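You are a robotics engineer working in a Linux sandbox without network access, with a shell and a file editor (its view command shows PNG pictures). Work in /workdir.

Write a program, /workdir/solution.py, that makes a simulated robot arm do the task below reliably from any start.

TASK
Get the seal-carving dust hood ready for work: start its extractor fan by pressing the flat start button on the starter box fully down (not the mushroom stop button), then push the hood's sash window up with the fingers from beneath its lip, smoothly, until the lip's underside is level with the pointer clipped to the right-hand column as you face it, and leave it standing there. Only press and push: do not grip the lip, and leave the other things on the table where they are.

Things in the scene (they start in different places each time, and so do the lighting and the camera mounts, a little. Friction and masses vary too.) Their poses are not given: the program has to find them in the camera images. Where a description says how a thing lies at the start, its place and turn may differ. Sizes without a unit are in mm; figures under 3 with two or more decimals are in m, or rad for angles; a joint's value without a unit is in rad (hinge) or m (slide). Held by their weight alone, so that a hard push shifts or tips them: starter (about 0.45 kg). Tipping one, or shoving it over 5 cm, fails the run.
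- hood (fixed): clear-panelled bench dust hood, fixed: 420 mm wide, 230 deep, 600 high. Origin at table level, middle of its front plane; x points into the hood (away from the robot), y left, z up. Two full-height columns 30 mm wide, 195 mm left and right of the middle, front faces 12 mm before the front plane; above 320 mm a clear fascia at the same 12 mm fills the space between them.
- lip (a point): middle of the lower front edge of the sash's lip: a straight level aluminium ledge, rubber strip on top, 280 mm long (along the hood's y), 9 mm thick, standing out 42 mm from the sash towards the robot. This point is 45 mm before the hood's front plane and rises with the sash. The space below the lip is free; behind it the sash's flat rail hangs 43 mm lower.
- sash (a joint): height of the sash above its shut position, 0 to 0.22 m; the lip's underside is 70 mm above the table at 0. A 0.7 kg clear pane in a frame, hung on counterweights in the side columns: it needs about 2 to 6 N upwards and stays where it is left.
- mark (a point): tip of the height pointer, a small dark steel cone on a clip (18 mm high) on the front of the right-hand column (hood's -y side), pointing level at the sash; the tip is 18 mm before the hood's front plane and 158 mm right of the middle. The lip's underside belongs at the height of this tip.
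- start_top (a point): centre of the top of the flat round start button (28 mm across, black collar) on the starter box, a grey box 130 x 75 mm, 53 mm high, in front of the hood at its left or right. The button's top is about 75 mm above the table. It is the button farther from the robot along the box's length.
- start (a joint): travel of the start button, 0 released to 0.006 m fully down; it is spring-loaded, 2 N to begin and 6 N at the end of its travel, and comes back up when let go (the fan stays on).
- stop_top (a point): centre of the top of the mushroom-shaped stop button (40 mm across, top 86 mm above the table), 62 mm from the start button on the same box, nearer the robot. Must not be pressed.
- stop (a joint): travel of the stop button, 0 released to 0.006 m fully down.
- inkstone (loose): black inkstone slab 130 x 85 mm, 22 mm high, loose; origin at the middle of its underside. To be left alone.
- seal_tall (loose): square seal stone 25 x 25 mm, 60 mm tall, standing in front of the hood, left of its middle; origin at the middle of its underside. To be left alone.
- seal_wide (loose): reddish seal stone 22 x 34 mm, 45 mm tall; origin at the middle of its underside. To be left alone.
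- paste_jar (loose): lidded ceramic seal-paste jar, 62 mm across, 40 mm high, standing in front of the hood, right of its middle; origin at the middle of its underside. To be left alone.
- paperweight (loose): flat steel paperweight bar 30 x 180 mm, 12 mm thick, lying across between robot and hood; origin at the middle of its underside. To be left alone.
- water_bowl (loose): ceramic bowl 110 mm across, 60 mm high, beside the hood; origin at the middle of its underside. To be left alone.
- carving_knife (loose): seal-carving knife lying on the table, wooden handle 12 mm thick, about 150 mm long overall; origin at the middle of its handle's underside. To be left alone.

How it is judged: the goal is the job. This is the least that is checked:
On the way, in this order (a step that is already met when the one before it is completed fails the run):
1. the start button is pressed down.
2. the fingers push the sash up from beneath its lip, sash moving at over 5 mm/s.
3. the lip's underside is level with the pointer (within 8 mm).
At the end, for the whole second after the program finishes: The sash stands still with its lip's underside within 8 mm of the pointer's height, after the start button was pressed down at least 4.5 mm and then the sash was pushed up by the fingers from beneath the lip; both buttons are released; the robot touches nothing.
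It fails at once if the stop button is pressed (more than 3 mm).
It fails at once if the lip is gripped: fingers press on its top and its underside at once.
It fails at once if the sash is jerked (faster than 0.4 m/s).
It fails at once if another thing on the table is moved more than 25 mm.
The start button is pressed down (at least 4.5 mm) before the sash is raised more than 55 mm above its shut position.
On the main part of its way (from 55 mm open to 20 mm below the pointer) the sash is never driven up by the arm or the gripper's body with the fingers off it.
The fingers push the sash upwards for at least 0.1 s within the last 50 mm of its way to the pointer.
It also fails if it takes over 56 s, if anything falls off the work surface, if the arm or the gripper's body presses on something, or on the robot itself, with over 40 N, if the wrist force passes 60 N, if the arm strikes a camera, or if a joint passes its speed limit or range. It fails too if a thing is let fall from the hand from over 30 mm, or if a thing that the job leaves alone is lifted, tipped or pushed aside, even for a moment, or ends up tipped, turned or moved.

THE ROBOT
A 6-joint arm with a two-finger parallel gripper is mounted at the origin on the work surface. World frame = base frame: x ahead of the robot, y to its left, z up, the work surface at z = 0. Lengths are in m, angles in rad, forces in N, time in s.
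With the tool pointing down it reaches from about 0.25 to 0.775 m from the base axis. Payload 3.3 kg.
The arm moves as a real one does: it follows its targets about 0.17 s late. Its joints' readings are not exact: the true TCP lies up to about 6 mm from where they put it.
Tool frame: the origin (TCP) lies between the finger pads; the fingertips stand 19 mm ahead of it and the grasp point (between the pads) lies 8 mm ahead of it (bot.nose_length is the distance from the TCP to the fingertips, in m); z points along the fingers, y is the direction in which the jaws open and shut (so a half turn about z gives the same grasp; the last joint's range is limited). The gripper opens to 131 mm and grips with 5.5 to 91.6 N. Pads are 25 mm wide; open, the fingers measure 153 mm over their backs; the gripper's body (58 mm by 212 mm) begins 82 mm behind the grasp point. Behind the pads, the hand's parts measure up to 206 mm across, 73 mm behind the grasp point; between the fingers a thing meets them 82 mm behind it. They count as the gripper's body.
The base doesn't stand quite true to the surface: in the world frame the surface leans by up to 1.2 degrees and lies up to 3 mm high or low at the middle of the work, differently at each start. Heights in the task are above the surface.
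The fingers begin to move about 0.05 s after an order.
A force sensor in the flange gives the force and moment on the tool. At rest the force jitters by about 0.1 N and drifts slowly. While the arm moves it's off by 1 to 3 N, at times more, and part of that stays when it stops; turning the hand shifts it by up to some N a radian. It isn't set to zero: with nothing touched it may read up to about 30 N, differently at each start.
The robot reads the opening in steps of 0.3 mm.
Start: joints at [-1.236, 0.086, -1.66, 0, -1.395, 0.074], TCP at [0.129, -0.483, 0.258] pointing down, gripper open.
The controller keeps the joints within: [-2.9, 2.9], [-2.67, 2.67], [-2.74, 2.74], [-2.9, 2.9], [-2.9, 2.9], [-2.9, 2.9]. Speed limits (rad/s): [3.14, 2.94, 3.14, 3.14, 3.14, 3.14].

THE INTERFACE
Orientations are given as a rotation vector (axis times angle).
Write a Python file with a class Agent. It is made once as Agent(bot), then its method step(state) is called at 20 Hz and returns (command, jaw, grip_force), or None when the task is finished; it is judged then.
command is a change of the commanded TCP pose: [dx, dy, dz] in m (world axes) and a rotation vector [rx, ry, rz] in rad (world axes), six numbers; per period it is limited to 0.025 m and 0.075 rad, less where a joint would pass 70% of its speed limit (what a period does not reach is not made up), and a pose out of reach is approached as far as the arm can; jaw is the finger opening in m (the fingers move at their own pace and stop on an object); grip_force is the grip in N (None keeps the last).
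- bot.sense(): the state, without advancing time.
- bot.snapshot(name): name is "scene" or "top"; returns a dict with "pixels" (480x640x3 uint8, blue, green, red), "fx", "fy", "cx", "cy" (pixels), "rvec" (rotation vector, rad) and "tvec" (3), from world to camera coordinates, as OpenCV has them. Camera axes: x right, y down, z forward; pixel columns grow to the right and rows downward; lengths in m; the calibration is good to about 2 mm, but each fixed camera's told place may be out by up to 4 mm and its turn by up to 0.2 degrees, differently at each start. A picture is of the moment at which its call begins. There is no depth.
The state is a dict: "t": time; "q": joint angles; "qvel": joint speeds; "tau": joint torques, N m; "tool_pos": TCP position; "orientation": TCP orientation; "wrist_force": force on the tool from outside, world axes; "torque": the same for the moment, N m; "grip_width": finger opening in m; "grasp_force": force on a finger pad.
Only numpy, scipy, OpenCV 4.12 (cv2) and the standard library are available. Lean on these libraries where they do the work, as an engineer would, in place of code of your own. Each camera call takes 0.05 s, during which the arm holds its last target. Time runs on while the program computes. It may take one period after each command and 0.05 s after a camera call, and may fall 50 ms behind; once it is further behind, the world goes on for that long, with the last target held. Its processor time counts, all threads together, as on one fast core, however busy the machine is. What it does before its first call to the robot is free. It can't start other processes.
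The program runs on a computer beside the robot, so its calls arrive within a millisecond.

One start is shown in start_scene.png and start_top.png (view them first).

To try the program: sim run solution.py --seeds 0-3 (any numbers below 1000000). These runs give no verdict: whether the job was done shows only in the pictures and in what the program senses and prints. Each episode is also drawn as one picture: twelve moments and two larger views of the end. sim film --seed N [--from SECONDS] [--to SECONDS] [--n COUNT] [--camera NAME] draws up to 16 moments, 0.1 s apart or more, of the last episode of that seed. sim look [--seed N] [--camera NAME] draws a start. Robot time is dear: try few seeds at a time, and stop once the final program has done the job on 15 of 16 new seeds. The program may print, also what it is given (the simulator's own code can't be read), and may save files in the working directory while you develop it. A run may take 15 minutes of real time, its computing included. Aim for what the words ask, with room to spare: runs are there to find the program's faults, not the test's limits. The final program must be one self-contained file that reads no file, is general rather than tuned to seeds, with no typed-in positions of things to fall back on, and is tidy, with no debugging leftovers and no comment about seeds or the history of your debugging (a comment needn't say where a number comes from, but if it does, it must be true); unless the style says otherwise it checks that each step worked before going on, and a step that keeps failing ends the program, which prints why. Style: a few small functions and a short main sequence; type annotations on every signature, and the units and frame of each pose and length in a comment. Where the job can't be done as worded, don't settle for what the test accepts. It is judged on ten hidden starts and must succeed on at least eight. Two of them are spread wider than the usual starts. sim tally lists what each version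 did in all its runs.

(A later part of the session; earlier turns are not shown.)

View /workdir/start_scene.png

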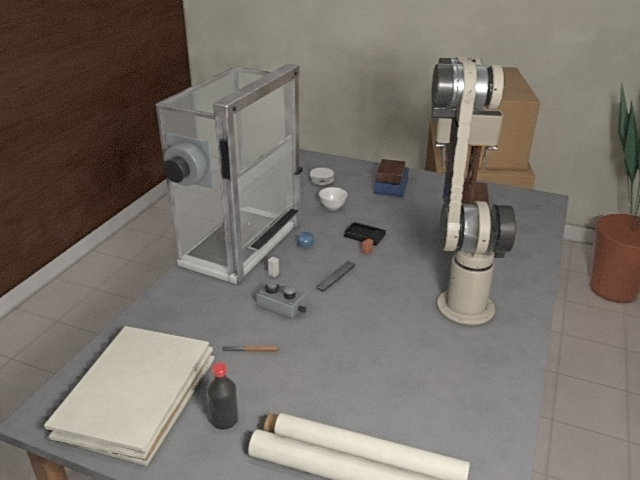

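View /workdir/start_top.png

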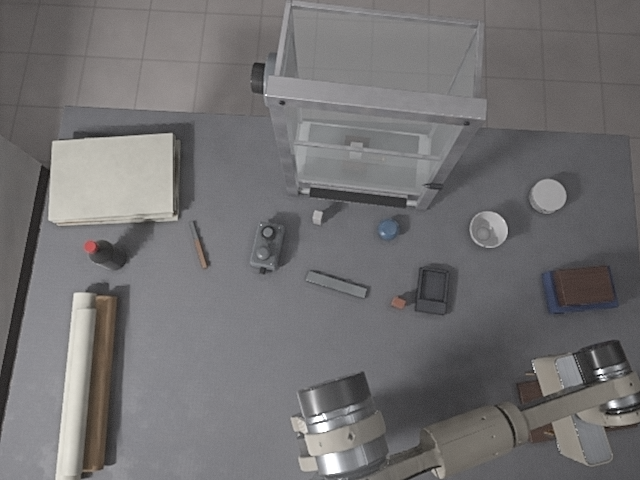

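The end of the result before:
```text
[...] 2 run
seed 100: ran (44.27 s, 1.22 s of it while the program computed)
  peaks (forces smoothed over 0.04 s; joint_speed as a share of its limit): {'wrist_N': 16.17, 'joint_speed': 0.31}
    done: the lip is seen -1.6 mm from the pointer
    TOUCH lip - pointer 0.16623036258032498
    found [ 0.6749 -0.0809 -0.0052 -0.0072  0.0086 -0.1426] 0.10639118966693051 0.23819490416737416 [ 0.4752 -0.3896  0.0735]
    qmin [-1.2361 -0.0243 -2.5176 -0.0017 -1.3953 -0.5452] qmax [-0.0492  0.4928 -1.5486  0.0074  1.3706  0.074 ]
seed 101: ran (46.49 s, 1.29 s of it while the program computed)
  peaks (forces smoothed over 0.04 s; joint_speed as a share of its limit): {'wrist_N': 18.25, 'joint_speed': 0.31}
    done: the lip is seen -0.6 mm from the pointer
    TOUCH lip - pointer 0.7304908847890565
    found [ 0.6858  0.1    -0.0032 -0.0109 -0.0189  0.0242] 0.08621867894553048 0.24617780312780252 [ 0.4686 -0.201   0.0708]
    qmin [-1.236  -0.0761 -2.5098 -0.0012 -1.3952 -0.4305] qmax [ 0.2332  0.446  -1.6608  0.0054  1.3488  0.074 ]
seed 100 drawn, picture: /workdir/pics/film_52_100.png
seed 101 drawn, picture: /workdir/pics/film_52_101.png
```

```bash
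cd /workdir; sim film --seed 112 --from 21 --to 38 --n 8; sim tally | tail -12; cp solution.py v_debug.py; python3 - <<'E'
import re
s=open('solution.py').read()
s=''.join(l for l in s.splitlines(True) if 'DEBUG' not in l)
s=re.sub(r'\n{4,}','\n\n\n',s)
open('solution.py','w').write(s)
E
cat solution.py; awk 'length>120' solution.py
```

View /workdir/pics/film_50_112.png

```text
picture: /workdir/pics/part_0_112.png
version 1, grab.py: 36 runs, on seeds 0-11,100-123; peak wrist force 0 N, highest fall 0 mm, largest shift of a thing to be left alone 0 mm
version 2, mv.py: 1 runs, on seeds 0; peak wrist force 1 N, highest fall 0 mm, largest shift of a thing to be left alone 0 mm
version 3, dev.py: 1 runs, on seeds 0; peak wrist force 14 N, highest fall 0 mm, largest shift of a thing to be left alone 0 mm
version 4, dev.py: 2 runs, on seeds 7-8; peak wrist force 15 N, highest fall 0 mm, largest shift of a thing to be left alone 0 mm
version 5, dev2.py: 1 runs, on seeds 5; peak wrist force 15 N, highest fall 0 mm, largest shift of a thing to be left alone 0 mm
version 6, dev.py: 4 runs, on seeds 1,5-6,11; peak wrist force 16 N, highest fall 0 mm, largest shift of a thing to be left alone 0 mm
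version 7, dev.py: 3 runs, on seeds 111-113; peak wrist force 18 N, highest fall 0 mm, largest shift of a thing to be left alone 0 mm
version 8, dev.py: 2 runs, on seeds 11,112; peak wrist force 17 N, highest fall 0 mm, largest shift of a thing to be left alone 0 mm
version 9, dev2.py: 2 runs, on seeds 100-101; peak wrist force 18 N, highest fall 0 mm, largest shift of a thing to be left alone 0 mm
The program as it stands hasn't run.
"""Start the dust hood's fan, then push its sash up until the lip is level with the pointer.

Lengths are in m, angles in rad, forces in N, times in s, image positions in pixels.
World frame: the robot's base frame. Hood frame: origin on the table in the middle of the
front plane, x into the hood, y left, z up. A hood pose is (x, y, z, roll, pitch, yaw), world.
"""
from collections.abc import Callable, Generator
from functools import partial
from typing import Any

import cv2
import numpy as np
from scipy import ndimage
from scipy.optimize import least_squares, minimize
from scipy.spatial.transform import Rotation

Array = np.ndarray
Motion = Generator[Array, None, Any]  # yields one pose change per control period
UP = np.array([0.0, 0.0, 1.0])

# The hood, in m, hood frame. Sizes that the task does not list were measured in the pictures.
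HEADER_FRONT, HEADER_BACK, HEADER_SIDE, HEADER_TOP, HEADER_BOTTOM = -0.014, 0.031, 0.212, 0.597, 0.565
COLUMN_FRONT, COLUMN_OUTER, COLUMN_INNER = -0.012, 0.210, 0.180
SCREWS = np.array([[-0.016, 0.180, 0.580], [-0.016, -0.180, 0.580]])
LIP_FRONT = -0.045
# Corners of the lip's dark strip, z from the lip's underside (apparent height, calibrated by touch).
STRIP = np.array([[x, y, 0.0065] for x in (-0.0445, -0.0135) for y in (-0.138, 0.138)])
# Corners of the pointer's cone and clip, z from its tip.
POINTER = np.array([[-0.018, -0.158, 0.0]] + [[x, y, z] for x in (-0.022, -0.012)
                                              for y in (-0.179, -0.212) for z in (-0.009, 0.009)])
LIP_RANGE = (0.060, 0.300)  # heights at which the lip and the pointer are looked for
BUTTON_HEIGHT, BUTTON_RADIUS = 0.075, 0.014

# The arm, in m.
PERIOD = 0.05  # s
TURN_SPEED = 0.35  # rad/s, mean
ARM_PLANE = 0.03696  # with joint 4 at zero, the tool lies in a vertical plane this far right of the base axis
SKEW_PLANE = 0.075  # a tool plane this far right keeps the wrist from ever coming straight
NEAR_LIP = 0.54  # a lip nearer to the base axis than this would be lifted with a nearly straight wrist
WRIST_TO_TCP = 0.3293
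WRIST_MIN_RADIUS = 0.212  # any nearer to the base axis, the elbow comes close to its limit
TIP = np.array([0.0, 0.0, 0.019])  # tool frame: middle of the closed fingertips
HOOK = np.array([0.0125, 0.0, -0.005])  # tool frame: the spot on the fingers' upper side that lifts
TRAVEL_HEIGHT = 0.19  # of the fingertips above the table
ENTRY_PITCH = np.radians(36)  # under the low lip: steep enough for the body to clear the things on the table
LIFT_PITCH, NEAR_LIFT_PITCH = np.radians([12, 26])  # the hand flattens to this as the sash rises
STAND_OFF = 0.04  # of the hook from the lip's front edge, with the fingertips clear of it
LEVEL = 0.005  # largest difference seen between lip and pointer that counts as level


class Failure(Exception):
    """A step did not work."""


# ---------------------------------------------------------------- seeing

class View:
    """The mean of a few pictures from one camera, with its calibration."""

    def __init__(self, shots: list[dict]) -> None:
        shot = shots[0]
        grey = np.mean([cv2.cvtColor(s["pixels"], cv2.COLOR_BGR2GRAY) for s in shots], axis=0) + 15.0
        self.log = np.log(grey)
        brightness = cv2.GaussianBlur(grey, (0, 0), 6.0)
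        self.gradient = [ndimage.gaussian_filter(grey, 0.8, order=o) / brightness for o in ((0, 1), (1, 0))]
        lens = np.array([[shot["fx"], 0, shot["cx"]], [0, shot["fy"], shot["cy"]], [0, 0, 1]])
        self.matrix = lens @ np.c_[cv2.Rodrigues(shot["rvec"])[0], shot["tvec"]]
        self.shift = np.zeros(2)  # pixels: correction for the error in the camera's told pose

    def project(self, points: Array) -> Array:
        """Pixels of world points."""
        scaled = points @ self.matrix[:, :3].T + self.matrix[:, 3]
        return scaled[..., :2] / scaled[..., 2:] + self.shift

    def contrast(self, pixels: Array, normals: Array) -> Array:
        """Brightening along its normal, for each edge piece in pixels (..., piece, sample, 2)."""
        return sum(sample(g, pixels).mean(-1) * normals[:, i] for i, g in enumerate(self.gradient))


def sample(image: Array, pixels: Array) -> Array:
    """Interpolated image values at (column, row) positions."""
    return ndimage.map_coordinates(image, [pixels[..., 1], pixels[..., 0]], order=1, mode="nearest")


def grid(*axes: Any) -> Array:
    """Every combination of the axes' values, coordinates last."""
    return np.stack(np.meshgrid(*axes, indexing="ij"), axis=-1)


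def to_world(hood: Array, points: Any) -> Array:
    """World positions of hood-frame points."""
    return np.asarray(points) @ Rotation.from_euler("xyz", hood[3:6]).as_matrix().T + hood[:3]


def split(edges: list[tuple], length: float) -> Array:
    """Cut edges (start, end) into pieces of about this length: (piece, sample, 3), same frame."""
    pieces = []
    for start, end in np.array(edges):
        count = max(1, round(np.linalg.norm(end - start) / length))
        along = (np.arange(count)[:, None] + np.linspace(0.15, 0.85, 6)) / count
        pieces.append(start + along[..., None] * (end - start))
    return np.concatenate(pieces)


def normals_of(pixels: Array) -> Array:
    """Unit normals of edge pieces in the image; they point out of an outline()."""
    along = pixels[:, -1] - pixels[:, 0]
    return along[:, ::-1] * [1, -1] / np.linalg.norm(along, axis=1, keepdims=True)


def outline(view: View, hood: Array, corners: Array, length: float) -> Array:
    """Edge pieces of the silhouette of a convex part, from its corners; both in the hood frame."""
    pixels = view.project(to_world(hood, corners)).astype(np.float32)
    ring = corners[cv2.convexHull(pixels, returnPoints=False).ravel()]
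    return split(list(zip(ring, np.roll(ring, -1, axis=0))), length)


def header_edges() -> Array:
    """Edge pieces of the bar across the top of the columns, hood frame."""
    front, back, side, top, bottom = HEADER_FRONT, HEADER_BACK, HEADER_SIDE, HEADER_TOP, HEADER_BOTTOM
    return split([((x, -side, top), (x, side, top)) for x in (front, back)]
                 + [((front, y, top), (back, y, top)) for y in (-side, side)]
                 + [((front, -0.16, bottom), (front, 0.16, bottom))], 0.08)


def column_edges() -> Array:
    """Edge pieces of the columns' front faces, hood frame."""
    return split([((COLUMN_FRONT, sign * y, 0.08), (COLUMN_FRONT, sign * y, 0.55))
                  for y in (COLUMN_OUTER, COLUMN_INNER) for sign in (-1, 1)], 0.08)


def rough_hoods(top: View, lip_height: float) -> list[Array]:
    """A few candidate hood poses, from dark bars the size of the lip's strip in a plan view of the table."""
    cell = 0.004
    plan = grid(np.arange(0.3, 0.85, cell), np.arange(-0.5, 0.5, cell), [lip_height])[:, :, 0]
    image = sample(top.log, top.project(plan))
    patch = grid(np.arange(-26, 27), np.arange(-42, 43), [0])[:, :, 0] * cell
    yaws = np.radians(np.arange(-30, 31, 1.5))
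    scores = []
    for yaw in yaws:
        across, along, _ = np.abs(patch @ Rotation.from_euler("z", yaw).as_matrix()).transpose(2, 0, 1)
        bar = (across < 0.014) & (along < 0.138)
        sides = (across < 0.028) & (along < 0.138) & ~bar
        ends = (across < 0.014) & (along < 0.155) & ~bar
        scores.append(cv2.filter2D(image, -1, 0.6 * sides / sides.sum() + 0.4 * ends / ends.sum() - bar / bar.sum()))
    best, best_yaw = np.max(scores, axis=0), yaws[np.argmax(scores, axis=0)]
    peaks = np.argwhere(best == ndimage.maximum_filter(best, size=25))
    poses = []
    for peak in sorted(map(tuple, peaks), key=best.__getitem__)[-3:]:
        yaw = best_yaw[peak]
        origin = plan[peak][:2] - STRIP[:, 0].mean() * np.array([np.cos(yaw), np.sin(yaw)])
        poses.append(np.r_[origin, 0, 0, 0, yaw])
    return poses


def match_landmarks(view: View, hood: Array, lip_height: float) -> tuple[float, Array]:
    """Slide the header and the strip over the image: the score, and pixels of screws and strip corners."""
    shifts = grid(*[np.arange(-20, 20.1, 0.8)] * 2).reshape(-1, 1, 2)
    strip = STRIP + lip_height * UP
    header, rim, screws, corners = (view.project(to_world(hood, points)) for points in
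                                    (header_edges(), outline(view, hood, strip, 0.07), SCREWS, strip))
    smooth = cv2.GaussianBlur(view.log, (0, 0), 0.8)
    dark_spots = np.maximum(cv2.erode(smooth, cv2.circle(np.zeros((7, 7), np.uint8), (3, 3), 3, 1)) - smooth, 0)
    header_score = (np.sqrt(np.abs(view.contrast(header + shifts[:, None], normals_of(header)))).sum(1)
                    + 2 * np.sqrt(sample(dark_spots, screws + shifts)).sum(1))
    strip_score = np.sqrt(np.maximum(view.contrast(rim + shifts[:, None], normals_of(rim)), 0)).sum(1)
    return (header_score.max() + strip_score.max(),
            np.r_[screws + shifts[header_score.argmax()], corners + shifts[strip_score.argmax()]])


def nearest_edges(view: View, pieces: Array, reach: float) -> tuple[Array, Array, Array]:
    """The strongest image edge within reach (pixels) of each world piece: pixel, normal, weight."""
    pixels = view.project(pieces)
    normals = normals_of(pixels)
    offsets = np.arange(-reach, reach + 0.01, 0.1)
    strength = np.abs(view.contrast(pixels + offsets[:, None, None, None] * normals[:, None], normals))
    best = strength.argmax(0)
    weight = np.minimum(strength.max(0) / 0.05, 1.0) * (best > 0) * (best < len(offsets) - 1)
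    return pixels.mean(1) + offsets[best, None] * normals, normals, weight


def fit_hood(views: list[View], guess: Array, errors: Callable[[Array], list[Array]]) -> Array:
    """Fit (hood pose, lip height, each view's shift) to pixel errors, and keep the shifts in the views."""
    spread = np.array([np.inf, np.inf, 0.006, 0.012, 0.012, np.inf, np.inf, 1.2, 1.2, 1.2, 1.2])

    def residuals(model: Array) -> Array:
        for view, shift in zip(views, model[7:].reshape(2, 2)):
            view.shift = shift
        scaled = np.concatenate(errors(model), axis=None) / 0.4
        return np.r_[scaled / (1 + scaled ** 2) ** 0.25, model / spread]

    fit = least_squares(residuals, guess, x_scale=[0.003] * 7 + [1.0] * 4, ftol=1e-4).x
    residuals(fit)
    return fit


def find_hood(views: list[View]) -> Array:
    """The hood's pose, from the scene view and the top view."""
    lip_height = 0.095  # first guess: the sash is shut or a little open

    def agreement(pose: Array) -> float:
        return sum(match_landmarks(v, pose, lip_height)[0] for v in views)

    rough = max(rough_hoods(views[1], lip_height), key=agreement)
    rough = max((rough + [0, 0, 0, 0, 0, turn] for turn in np.radians([-2, -1, 0, 1, 2])), key=agreement)
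    landmarks = [match_landmarks(v, rough, lip_height)[1] for v in views]
    model = fit_hood(views, np.r_[rough, lip_height, np.zeros(4)], lambda m: [
        (v.project(to_world(m, np.r_[SCREWS, STRIP + m[6] * UP])) - pixels) / 2
        for v, pixels in zip(views, landmarks)])
    frame = np.r_[header_edges(), column_edges()]
    rim = outline(views[1], model, STRIP, 0.07)
    for reach in (2.5, 2.0, 1.5):
        seen = [nearest_edges(v, to_world(model, np.r_[frame, rim + model[6] * UP]), reach) for v in views]
        model = fit_hood(views, model, lambda m: [
            ((v.project(to_world(m, np.r_[frame, rim + m[6] * UP].mean(1))) - pixels) * normals).sum(1) * weight
            for v, (pixels, normals, weight) in zip(views, seen)])
    if min(np.mean(weight > 0.2) for _, _, weight in seen) < 0.5:
        raise Failure("the hood was not recognised")
    return model[:6]


def find_height(views: list[View], hood: Array, corners: Array, span: tuple[float, float], name: str) -> float:
    """Height (hood frame) within span at which a dark part's outline best fits both views."""
    length = np.ptp(corners[:, 1]) / 6
    rims = [outline(v, hood, corners + np.mean(span) * UP, length) - np.mean(span) * UP for v in views]
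    pixels = [v.project(to_world(hood, rim + np.mean(span) * UP)) for v, rim in zip(views, rims)]
    normals = [normals_of(p) for p in pixels]
    weights = [np.minimum(np.linalg.norm(p[:, -1] - p[:, 0], axis=1), 8.0) for p in pixels]

    def score(offsets: Array) -> Array:
        return sum(np.tanh(v.contrast(v.project(to_world(hood, rim + offsets[..., None, None, :])), n) / 0.2)
                   @ w / w.sum() for v, rim, n, w in zip(views, rims, normals, weights)) / len(views)

    offsets = grid([-0.002, 0, 0.002], [0], np.arange(*span, 0.001)).reshape(-1, 3)
    start = offsets[score(offsets).argmax()]
    fit = minimize(lambda o: 0.01 * np.sum((o[:2] / 0.002) ** 2) - score(o), start, method="Nelder-Mead",
                   options={"initial_simplex": start + 0.001 * np.eye(4, 3), "xatol": 1e-4})
    if -fit.fun < 0.3:
        raise Failure(f"the {name} was not recognised")
    return float(fit.x[2])


def find_button(top: View, hood: Array) -> Array:
    """World position of the start button's top: a light disc in a dark collar on a lighter box."""
    angles = np.linspace(0, 2 * np.pi, 24, endpoint=False)
    circle = np.c_[np.cos(angles), np.sin(angles), np.zeros(24)]

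    def score(centres: Array) -> Array:
        disc, collar, box = (sample(top.log, top.project(to_world(hood, centres[:, None] + radius * circle - drop * UP)))
                             for radius, drop in ((BUTTON_RADIUS - 0.004, 0), (BUTTON_RADIUS + 0.003, 0.005), (0.027, 0.02)))
        inner, outer = disc - collar, box - collar
        return np.minimum(inner.mean(1) - 0.5 * inner.std(1), 2 * np.median(outer, axis=1))

    centres = grid(np.arange(-0.46, -0.03, 0.003), np.arange(-0.55, 0.55, 0.003), [BUTTON_HEIGHT]).reshape(-1, 3)
    scores = score(centres)
    near = centres[scores.argmax()] + grid(*[np.arange(-0.003, 0.0031, 0.0005)] * 2, [0]).reshape(-1, 3)
    fine = score(near)
    if fine.max() < 0.3:
        raise Failure("the start button was not recognised")
    return to_world(hood, near[fine.argmax()])


# ---------------------------------------------------------------- moving

def tool_pose(point: Array, pitch: float, roll: float, plane: float, spot: Array) -> tuple[Array, Rotation]:
    """World TCP pose that puts a spot of the tool (tool frame) on a world point.

    The tool's axis dips by pitch below level, in a vertical plane that passes the given distance
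    to the right of the base axis; roll turns the tool about that axis from level jaws.
    """
    heading = np.arctan2(point[1], point[0]) + np.arcsin(plane / np.hypot(point[0], point[1]))
    turn = Rotation.from_euler("ZYZ", [heading, np.pi / 2 + pitch, np.pi + roll])
    return point - turn.apply(spot), turn


def least_pitch(point: Array, spot: Array) -> float:
    """The flattest pitch at which a spot (tool frame) reaches a world point with room for the elbow."""
    room = (np.hypot(point[0], point[1]) - WRIST_MIN_RADIUS) / (WRIST_TO_TCP + spot[2])
    return float(np.arccos(room)) if room < 1 else -np.inf


class Hand:
    """Guarded moves of one spot of the tool; keeps track of the pose commanded so far."""

    def __init__(self, bot: Any) -> None:
        self.bot = bot
        state = bot.sense()
        self.position = np.array(state["tool_pos"])  # commanded TCP, world
        self.turn = Rotation.from_rotvec(state["orientation"])
        self.spot = TIP
        self.pitch, self.roll, self.plane = np.pi / 2, float(state["q"][5]), ARM_PLANE
        self.force_zero = np.zeros(3)  # tool frame

    @property
    def point(self) -> Array:
        """Commanded world position of the spot."""
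        return self.position + self.turn.apply(self.spot)

    def feel(self) -> tuple[Array, Array]:
        """Measured position of the spot, and force on the tool since the last zeroing; world."""
        state = self.bot.sense()
        turn = Rotation.from_rotvec(state["orientation"])
        return state["tool_pos"] + turn.apply(self.spot), state["wrist_force"] - turn.apply(self.force_zero)

    def wait(self, duration: float) -> Motion:
        """Hold the pose."""
        for _ in range(round(duration / PERIOD)):
            yield np.zeros(6)

    def zero_force(self) -> Motion:
        """Take the present reading, touching nothing, as no force."""
        readings = []
        for _ in range(3):
            state = self.bot.sense()
            readings.append(Rotation.from_rotvec(state["orientation"]).inv().apply(state["wrist_force"]))
            yield np.zeros(6)
        self.force_zero = np.mean(readings, axis=0)

    def command(self, point: Array) -> Array:
        """The pose change that sends the spot to a world point close by."""
        position, turn = tool_pose(point, self.pitch, self.roll, self.plane, self.spot)
        change = np.r_[position - self.position, (turn * self.turn.inv()).as_rotvec()]
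        self.position, self.turn = position, turn
        return change

    def glide(self, point: Array, speed: float, limit: float, **attitude: float) -> Motion:
        """Move smoothly to a world point at a mean speed (m/s), taking on any new pitch, roll or plane.

        Stops and returns False if the force passes limit.
        """
        start = np.r_[self.point, self.pitch, self.roll, self.plane]
        way = np.r_[point, max(attitude.get("pitch", self.pitch), least_pitch(point, self.spot)),
                    attitude.get("roll", self.roll), attitude.get("plane", self.plane)] - start
        steps = int(max(np.linalg.norm(way[:3]) / speed, np.abs(way[3:5]).max() / TURN_SPEED, 0.3) / PERIOD)
        for share in 0.5 - 0.5 * np.cos(np.linspace(0, np.pi, steps + 1)[1:]):
            if np.linalg.norm(self.feel()[1]) > limit:
                return False
            goal = start + share * way
            self.pitch, self.roll, self.plane = goal[3:]
            yield self.command(goal[:3])
        return True

    def move(self, point: Array, speed: float, **attitude: float) -> Motion:
        """Glide to a world point and settle; fail if blocked or if the arm is not there."""
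        yield from self.zero_force()
        if not (yield from self.glide(point, speed, 25.0, **attitude)):
            raise Failure("the hand met an unexpected force")
        yield from self.wait(0.35)
        if np.linalg.norm(self.feel()[0] - point) > 0.005:
            raise Failure("the arm did not reach its goal")


# ---------------------------------------------------------------- the job

def look(bot: Any) -> list[View]:
    """The scene view and the top view."""
    shots = [[bot.snapshot(name) for _ in range(3)] for name in ("scene", "top")]
    return [View(s) for s in shots]


def measure_lip(bot: Any, hood: Array, shifts: list[Array], span: tuple[float, float]) -> float:
    """Height of the lip's underside within span (hood frame), from fresh pictures."""
    views = look(bot)
    for view, shift in zip(views, shifts):
        view.shift = shift
    return find_height(views, hood, STRIP, span, "lip")


def push_button(hand: Hand, depth: float) -> Motion:
    """Go slowly down, by depth at most, to a hard stop; return the springy travel felt before it."""
    start = hand.point
    trace = []
    for drop in np.arange(0, depth, 0.006 * PERIOD):
        position, force = hand.feel()
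        trace.append((position[2], force[2]))
        if force[2] > 11.0 or np.linalg.norm(force) > 20.0:
            break
        yield hand.command(start - drop * UP)
    heights, forces = np.array(trace).T
    in_air = heights > heights[-1] + 0.008
    if forces[-1] <= 11.0 or not in_air.any():
        return 0.0
    untouched = forces < np.median(forces[in_air]) + 1.2
    return float(heights[untouched][-1] - heights[-1])


def start_fan(hand: Hand, hood: Array, button: Array) -> Motion:
    """Press the start button (its top, world) fully down and let it go."""
    # Leaning back, with the gripper's body along the hood's front, keeps wrist and body off the hood.
    roll = np.arctan2(button[1], button[0]) - hood[5]
    yield from hand.move(button + 0.10 * UP, 0.2, pitch=np.radians(82), roll=roll)
    for shift in ([0, 0, 0], [0.003, 0.008, 0], [0.003, -0.008, 0]):
        above = button + shift + 0.02 * UP
        yield from hand.move(above, 0.07)
        yield from hand.zero_force()
        travel = yield from push_button(hand, 0.04)
        yield from hand.glide(above, 0.04, np.inf)
        if travel > 0.005:
            print(f"start button pressed: {travel * 1000:.1f} mm of travel felt")
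            return
    raise Failure("the start button would not go fully down")


def is_near(hood: Array) -> bool:
    """Whether the hood stands so near that the wrist has to be kept skewed."""
    return bool(np.hypot(*to_world(hood, [LIP_FRONT, 0, 0.1])[:2]) < NEAR_LIP)


def face_hood(hand: Hand, hood: Array) -> Motion:
    """Go over the things on the table to the front of the lip and tilt the fingers towards it.

    Near its straight position the wrist tends to flip. With room enough it is swung through that
    position once, briskly and in the arm's plane; at a near hood it is led slowly around it.
    """
    near = is_near(hood)
    yield from hand.move(np.r_[hand.point[:2], TRAVEL_HEIGHT], 0.12)
    yield from hand.move(to_world(hood, [LIP_FRONT - 0.06, 0, TRAVEL_HEIGHT]), 0.2,
                         pitch=np.radians(70), roll=0.0, plane=SKEW_PLANE if near else ARM_PLANE)
    hand.spot = HOOK
    yield from hand.move(to_world(hood, [LIP_FRONT - STAND_OFF, 0, 0.10]), 0.02 if near else 0.06, pitch=ENTRY_PITCH)


def hook_lip(hand: Hand, hood: Array, lip: float) -> Motion:
    """Slide the sloping fingers under the middle of the lip (height in the hood frame), lower if they bump."""
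    for gap in (0.0, 0.008, 0.016):
        outside, under = to_world(hood, [[LIP_FRONT - STAND_OFF, 0, lip - gap], [LIP_FRONT, 0, lip - gap]])
        yield from hand.move(outside, 0.03, pitch=ENTRY_PITCH)
        yield from hand.zero_force()
        yield from hand.glide(under, 0.02, 7.0, pitch=ENTRY_PITCH)
        if np.linalg.norm(hand.point - under) < 0.006:
            return
        yield from hand.glide(outside, 0.03, np.inf)
    raise Failure("the fingers could not get under the lip")


def raise_sash(hand: Hand, hood: Array, lip: float, mark: float, measure: Callable[[], float]) -> Motion:
    """Push the lip up to the mark (heights in the hood frame): most of the way blind, the rest as seen."""
    rise = to_world(hood, UP) - hood[:3]
    pitch = NEAR_LIFT_PITCH if is_near(hood) else LIFT_PITCH
    yield from hand.move(to_world(hood, [LIP_FRONT - 0.002, 0, max(lip, mark - 0.018)]), 0.035, pitch=pitch)
    for _ in range(3):
        remaining = mark - measure()
        if not 0.002 < remaining < 0.04:  # level, or left behind
            return
        yield from hand.move(hand.point + remaining * rise, 0.02)


def withdraw(hand: Hand, hood: Array) -> Motion:
    """Drop away from the lip and back off."""
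    back = hood[:3] - to_world(hood, [1, 0, 0])
    yield from hand.move(hand.point - 0.015 * UP, 0.02)
    yield from hand.move(hand.point + STAND_OFF * back - 0.035 * UP, 0.025)


def job(bot: Any) -> Motion:
    """The whole task."""
    views = look(bot)
    hood = find_hood(views)
    lip = find_height(views, hood, STRIP, LIP_RANGE, "lip")
    mark = find_height(views, hood, POINTER, (lip + 0.03, LIP_RANGE[1]), "pointer")
    button = find_button(views[1], hood)
    measure = partial(measure_lip, bot, hood, [v.shift for v in views], (lip - 0.02, mark + 0.03))

    hand = Hand(bot)
    yield from start_fan(hand, hood, button)
    yield from face_hood(hand, hood)
    for _ in range(2):
        yield from hook_lip(hand, hood, lip)
        yield from raise_sash(hand, hood, lip, mark, measure)
        yield from withdraw(hand, hood)
        lip = measure()
        if lip > mark - LEVEL:
            break
    result = f"the lip is seen {(lip - mark) * 1000:+.1f} mm from the pointer"
    if abs(lip - mark) > LEVEL:
        raise Failure(result)
    print(f"done: {result}")


class Agent:
    """Runs the job, one pose change per call, with the fingers closed throughout."""

    def __init__(self, bot: Any) -> None:
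        self.motion = job(bot)

    def step(self, state: dict) -> tuple[Array, float, float] | None:
        try:
            return next(self.motion), 0.0, 20.0
        except StopIteration:
            return None
        except Failure as reason:
            print(f"stopped: {reason}")
            return None
        disc, collar, box = (sample(top.log, top.project(to_world(hood, centres[:, None] + radius * circle - drop * UP)))
                             for radius, drop in ((BUTTON_RADIUS - 0.004, 0), (BUTTON_RADIUS + 0.003, 0.005), (0.027, 0.02)))
```

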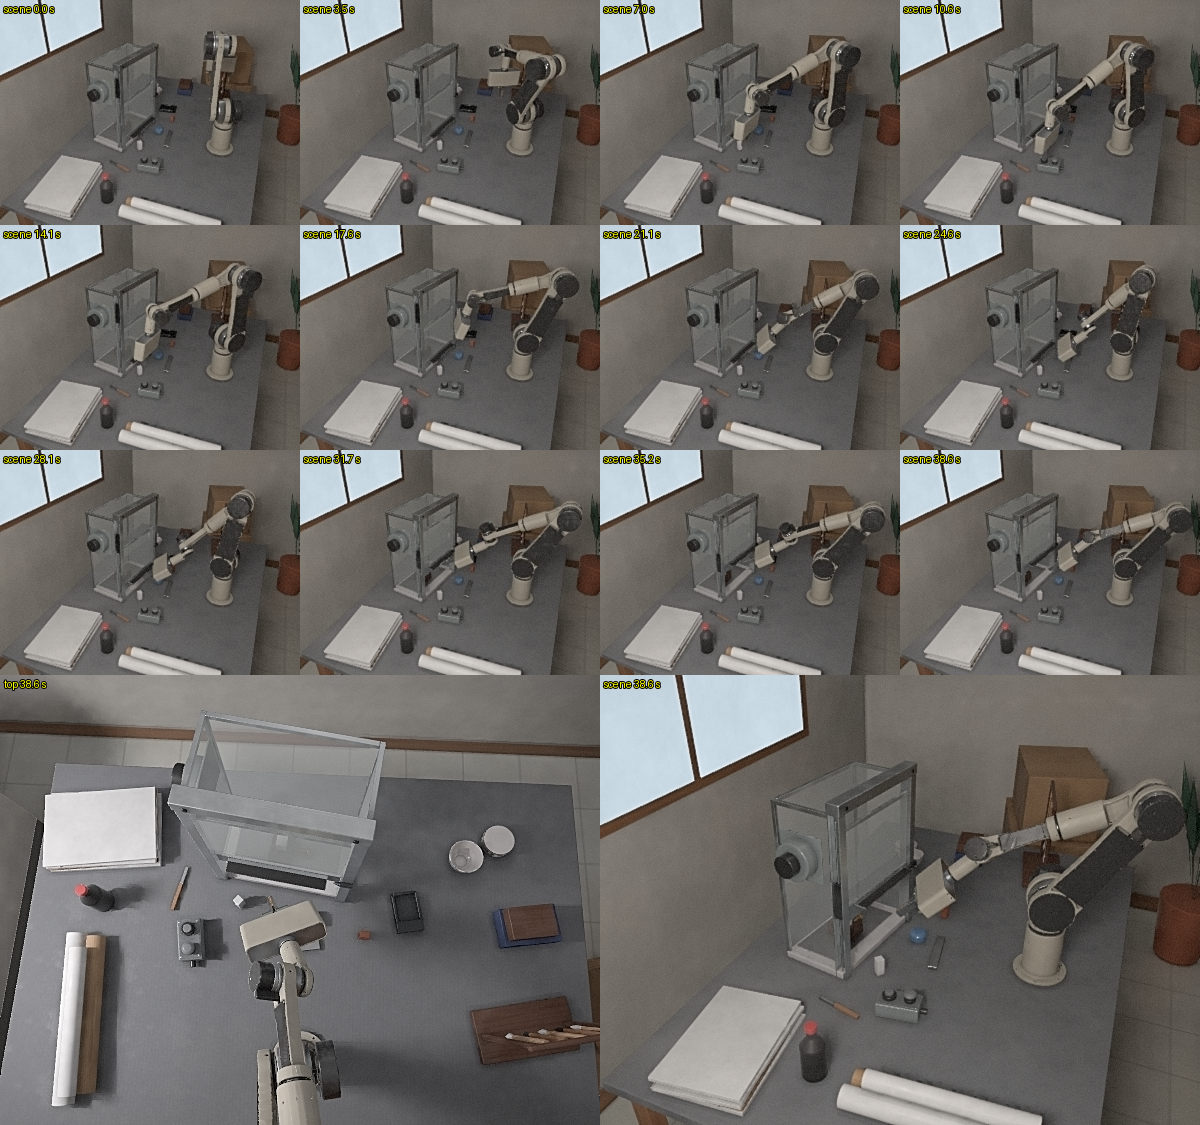

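```bash
cd /workdir; python3 - <<'E'
s=open('solution.py').read()
def rep(a,b):
    global s
    assert a in s,a
    s=s.replace(a,b)
i=s.index("    def score(centres");j=s.index("        return np.minimum(inner")
s=s[:i]+'''    def ring(centres: Array, radius: float, drop: float) -> Array:
        return sample(top.log, top.project(to_world(hood, centres[:, None] + radius * circle - drop * UP)))

    def score(centres: Array) -> Array:
        collar = ring(centres, BUTTON_RADIUS + 0.003, 0.005)
        inner = ring(centres, BUTTON_RADIUS - 0.004, 0.0) - collar
        outer = ring(centres, BUTTON_RADIUS + 0.013, 0.02) - collar
'''+s[j:]
rep('''    centres = grid(np.arange(-0.46''','''    # Search the table before the hood (hood frame), then more finely around the best place.
    centres = grid(np.arange(-0.46''')
rep('''    scores = score(centres)
    near = centres[scores.argmax()]''','''    near = centres[score(centres).argmax()]''')
rep("Take the present reading, touching nothing, as no force.","Take the present reading as no force.")
rep('''    spread = np.array(''','''    # Expected size of each unknown (m, rad, pixels); the infinite ones are free.
    spread = np.array(''')
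rep('''        return np.r_[scaled / (1 + scaled ** 2) ** 0.25, model / spread]''','''        return np.r_[scaled / (1 + scaled ** 2) ** 0.25, model / spread]  # outliers count less''')
rep("TRAVEL_HEIGHT = 0.19 ","\n# The moves, in m and rad.\nTRAVEL_HEIGHT = 0.19 ")
rep('''LEVEL = 0.005''','''STOP_FORCE = 11.0  # N: well above the start button's spring, so the button is on its stop
LEVEL = 0.005''')
rep("force[2] > 11.0","force[2] > STOP_FORCE");rep("forces[-1] <= 11.0","forces[-1] <= STOP_FORCE")
rep("        self.pitch, self.roll, self.plane = np.pi / 2, float(state[\"q\"][5]), ARM_PLANE\n","        self.pitch, self.roll, self.plane = np.pi / 2, float(state[\"q\"][5]), ARM_PLANE  # as in tool_pose()\n")
rep('''    hood = find_hood(views)
    lip = find_height(views, hood, STRIP, LIP_RANGE, "lip")''','''    hood = find_hood(views)  # world pose
    lip = find_height(views, hood, STRIP, LIP_RANGE, "lip")  # lip and mark: heights in the hood frame''')
rep("    button = find_button(views[1], hood)\n","    button = find_button(views[1], hood)  # world\n")
open('solution.py','w').write(s)
E
awk 'length>120' solution.py; sim run solution.py --seeds 2000-2003; sim run solution.py --seeds 2004-2007
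```

```text
seed 2000: ran (33.01 s, 1.26 s of it while the program computed)
  peaks (forces smoothed over 0.04 s; joint_speed as a share of its limit): {'wrist_N': 15.74, 'joint_speed': 0.32}
  printed:
    start button pressed: 6.7 mm of travel felt
    done: the lip is seen -1.7 mm from the pointer
seed 2001: ran (32.86 s, 1.26 s of it while the program computed)
  peaks (forces smoothed over 0.04 s; joint_speed as a share of its limit): {'wrist_N': 15.88, 'joint_speed': 0.31}
  printed:
    start button pressed: 6.6 mm of travel felt
    done: the lip is seen +3.3 mm from the pointer
seed 2002: ran (33.09 s, 1.29 s of it while the program computed)
  peaks (forces smoothed over 0.04 s; joint_speed as a share of its limit): {'wrist_N': 14.89, 'joint_speed': 0.32}
  printed:
    start button pressed: 6.3 mm of travel felt
    done: the lip is seen +0.1 mm from the pointer
seed 2003: ran (31.99 s, 1.24 s of it while the program computed)
  peaks (forces smoothed over 0.04 s; joint_speed as a share of its limit): {'wrist_N': 15.5, 'joint_speed': 0.33}
  printed:
    start button pressed: 6.7 mm of travel felt
    done: the lip is seen -1.6 mm from the pointer
seed 2000 drawn, picture: /workdir/pics/film_56_2000.png
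seed 2001 drawn, picture: /workdir/pics/film_56_2001.png
seed 2002 drawn, picture: /workdir/pics/film_56_2002.png
seed 2003 drawn, picture: /workdir/pics/film_56_2003.png
4 run
seed 2004: ran (31.09 s, 1.19 s of it while the program computed)
  peaks (forces smoothed over 0.04 s; joint_speed as a share of its limit): {'wrist_N': 15.24, 'joint_speed': 0.32}
  printed:
    start button pressed: 6.6 mm of travel felt
    done: the lip is seen -1.4 mm from the pointer
seed 2005: ran (30.79 s, 1.24 s of it while the program computed)
  peaks (forces smoothed over 0.04 s; joint_speed as a share of its limit): {'wrist_N': 14.93, 'joint_speed': 0.34}
  printed:
    start button pressed: 6.5 mm of travel felt
    done: the lip is seen -0.4 mm from the pointer
seed 2006: ran (29.32 s, 1.27 s of it while the program computed)
  peaks (forces smoothed over 0.04 s; joint_speed as a share of its limit): {'wrist_N': 16.86, 'joint_speed': 0.31}
  printed:
    start button pressed: 6.6 mm of travel felt
    done: the lip is seen -0.7 mm from the pointer
seed 2007: ran (31.97 s, 1.22 s of it while the program computed)
  peaks (forces smoothed over 0.04 s; joint_speed as a share of its limit): {'wrist_N': 14.65, 'joint_speed': 0.32}
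  printed:
    start button pressed: 6.7 mm of travel felt
    done: the lip is seen -0.0 mm from the pointer
seed 2004 drawn, picture: /workdir/pics/film_60_2004.png
seed 2005 drawn, picture: /workdir/pics/film_60_2005.png
seed 2006 drawn, picture: /workdir/pics/film_60_2006.png
seed 2007 drawn, picture: /workdir/pics/film_60_2007.png
4 run
```

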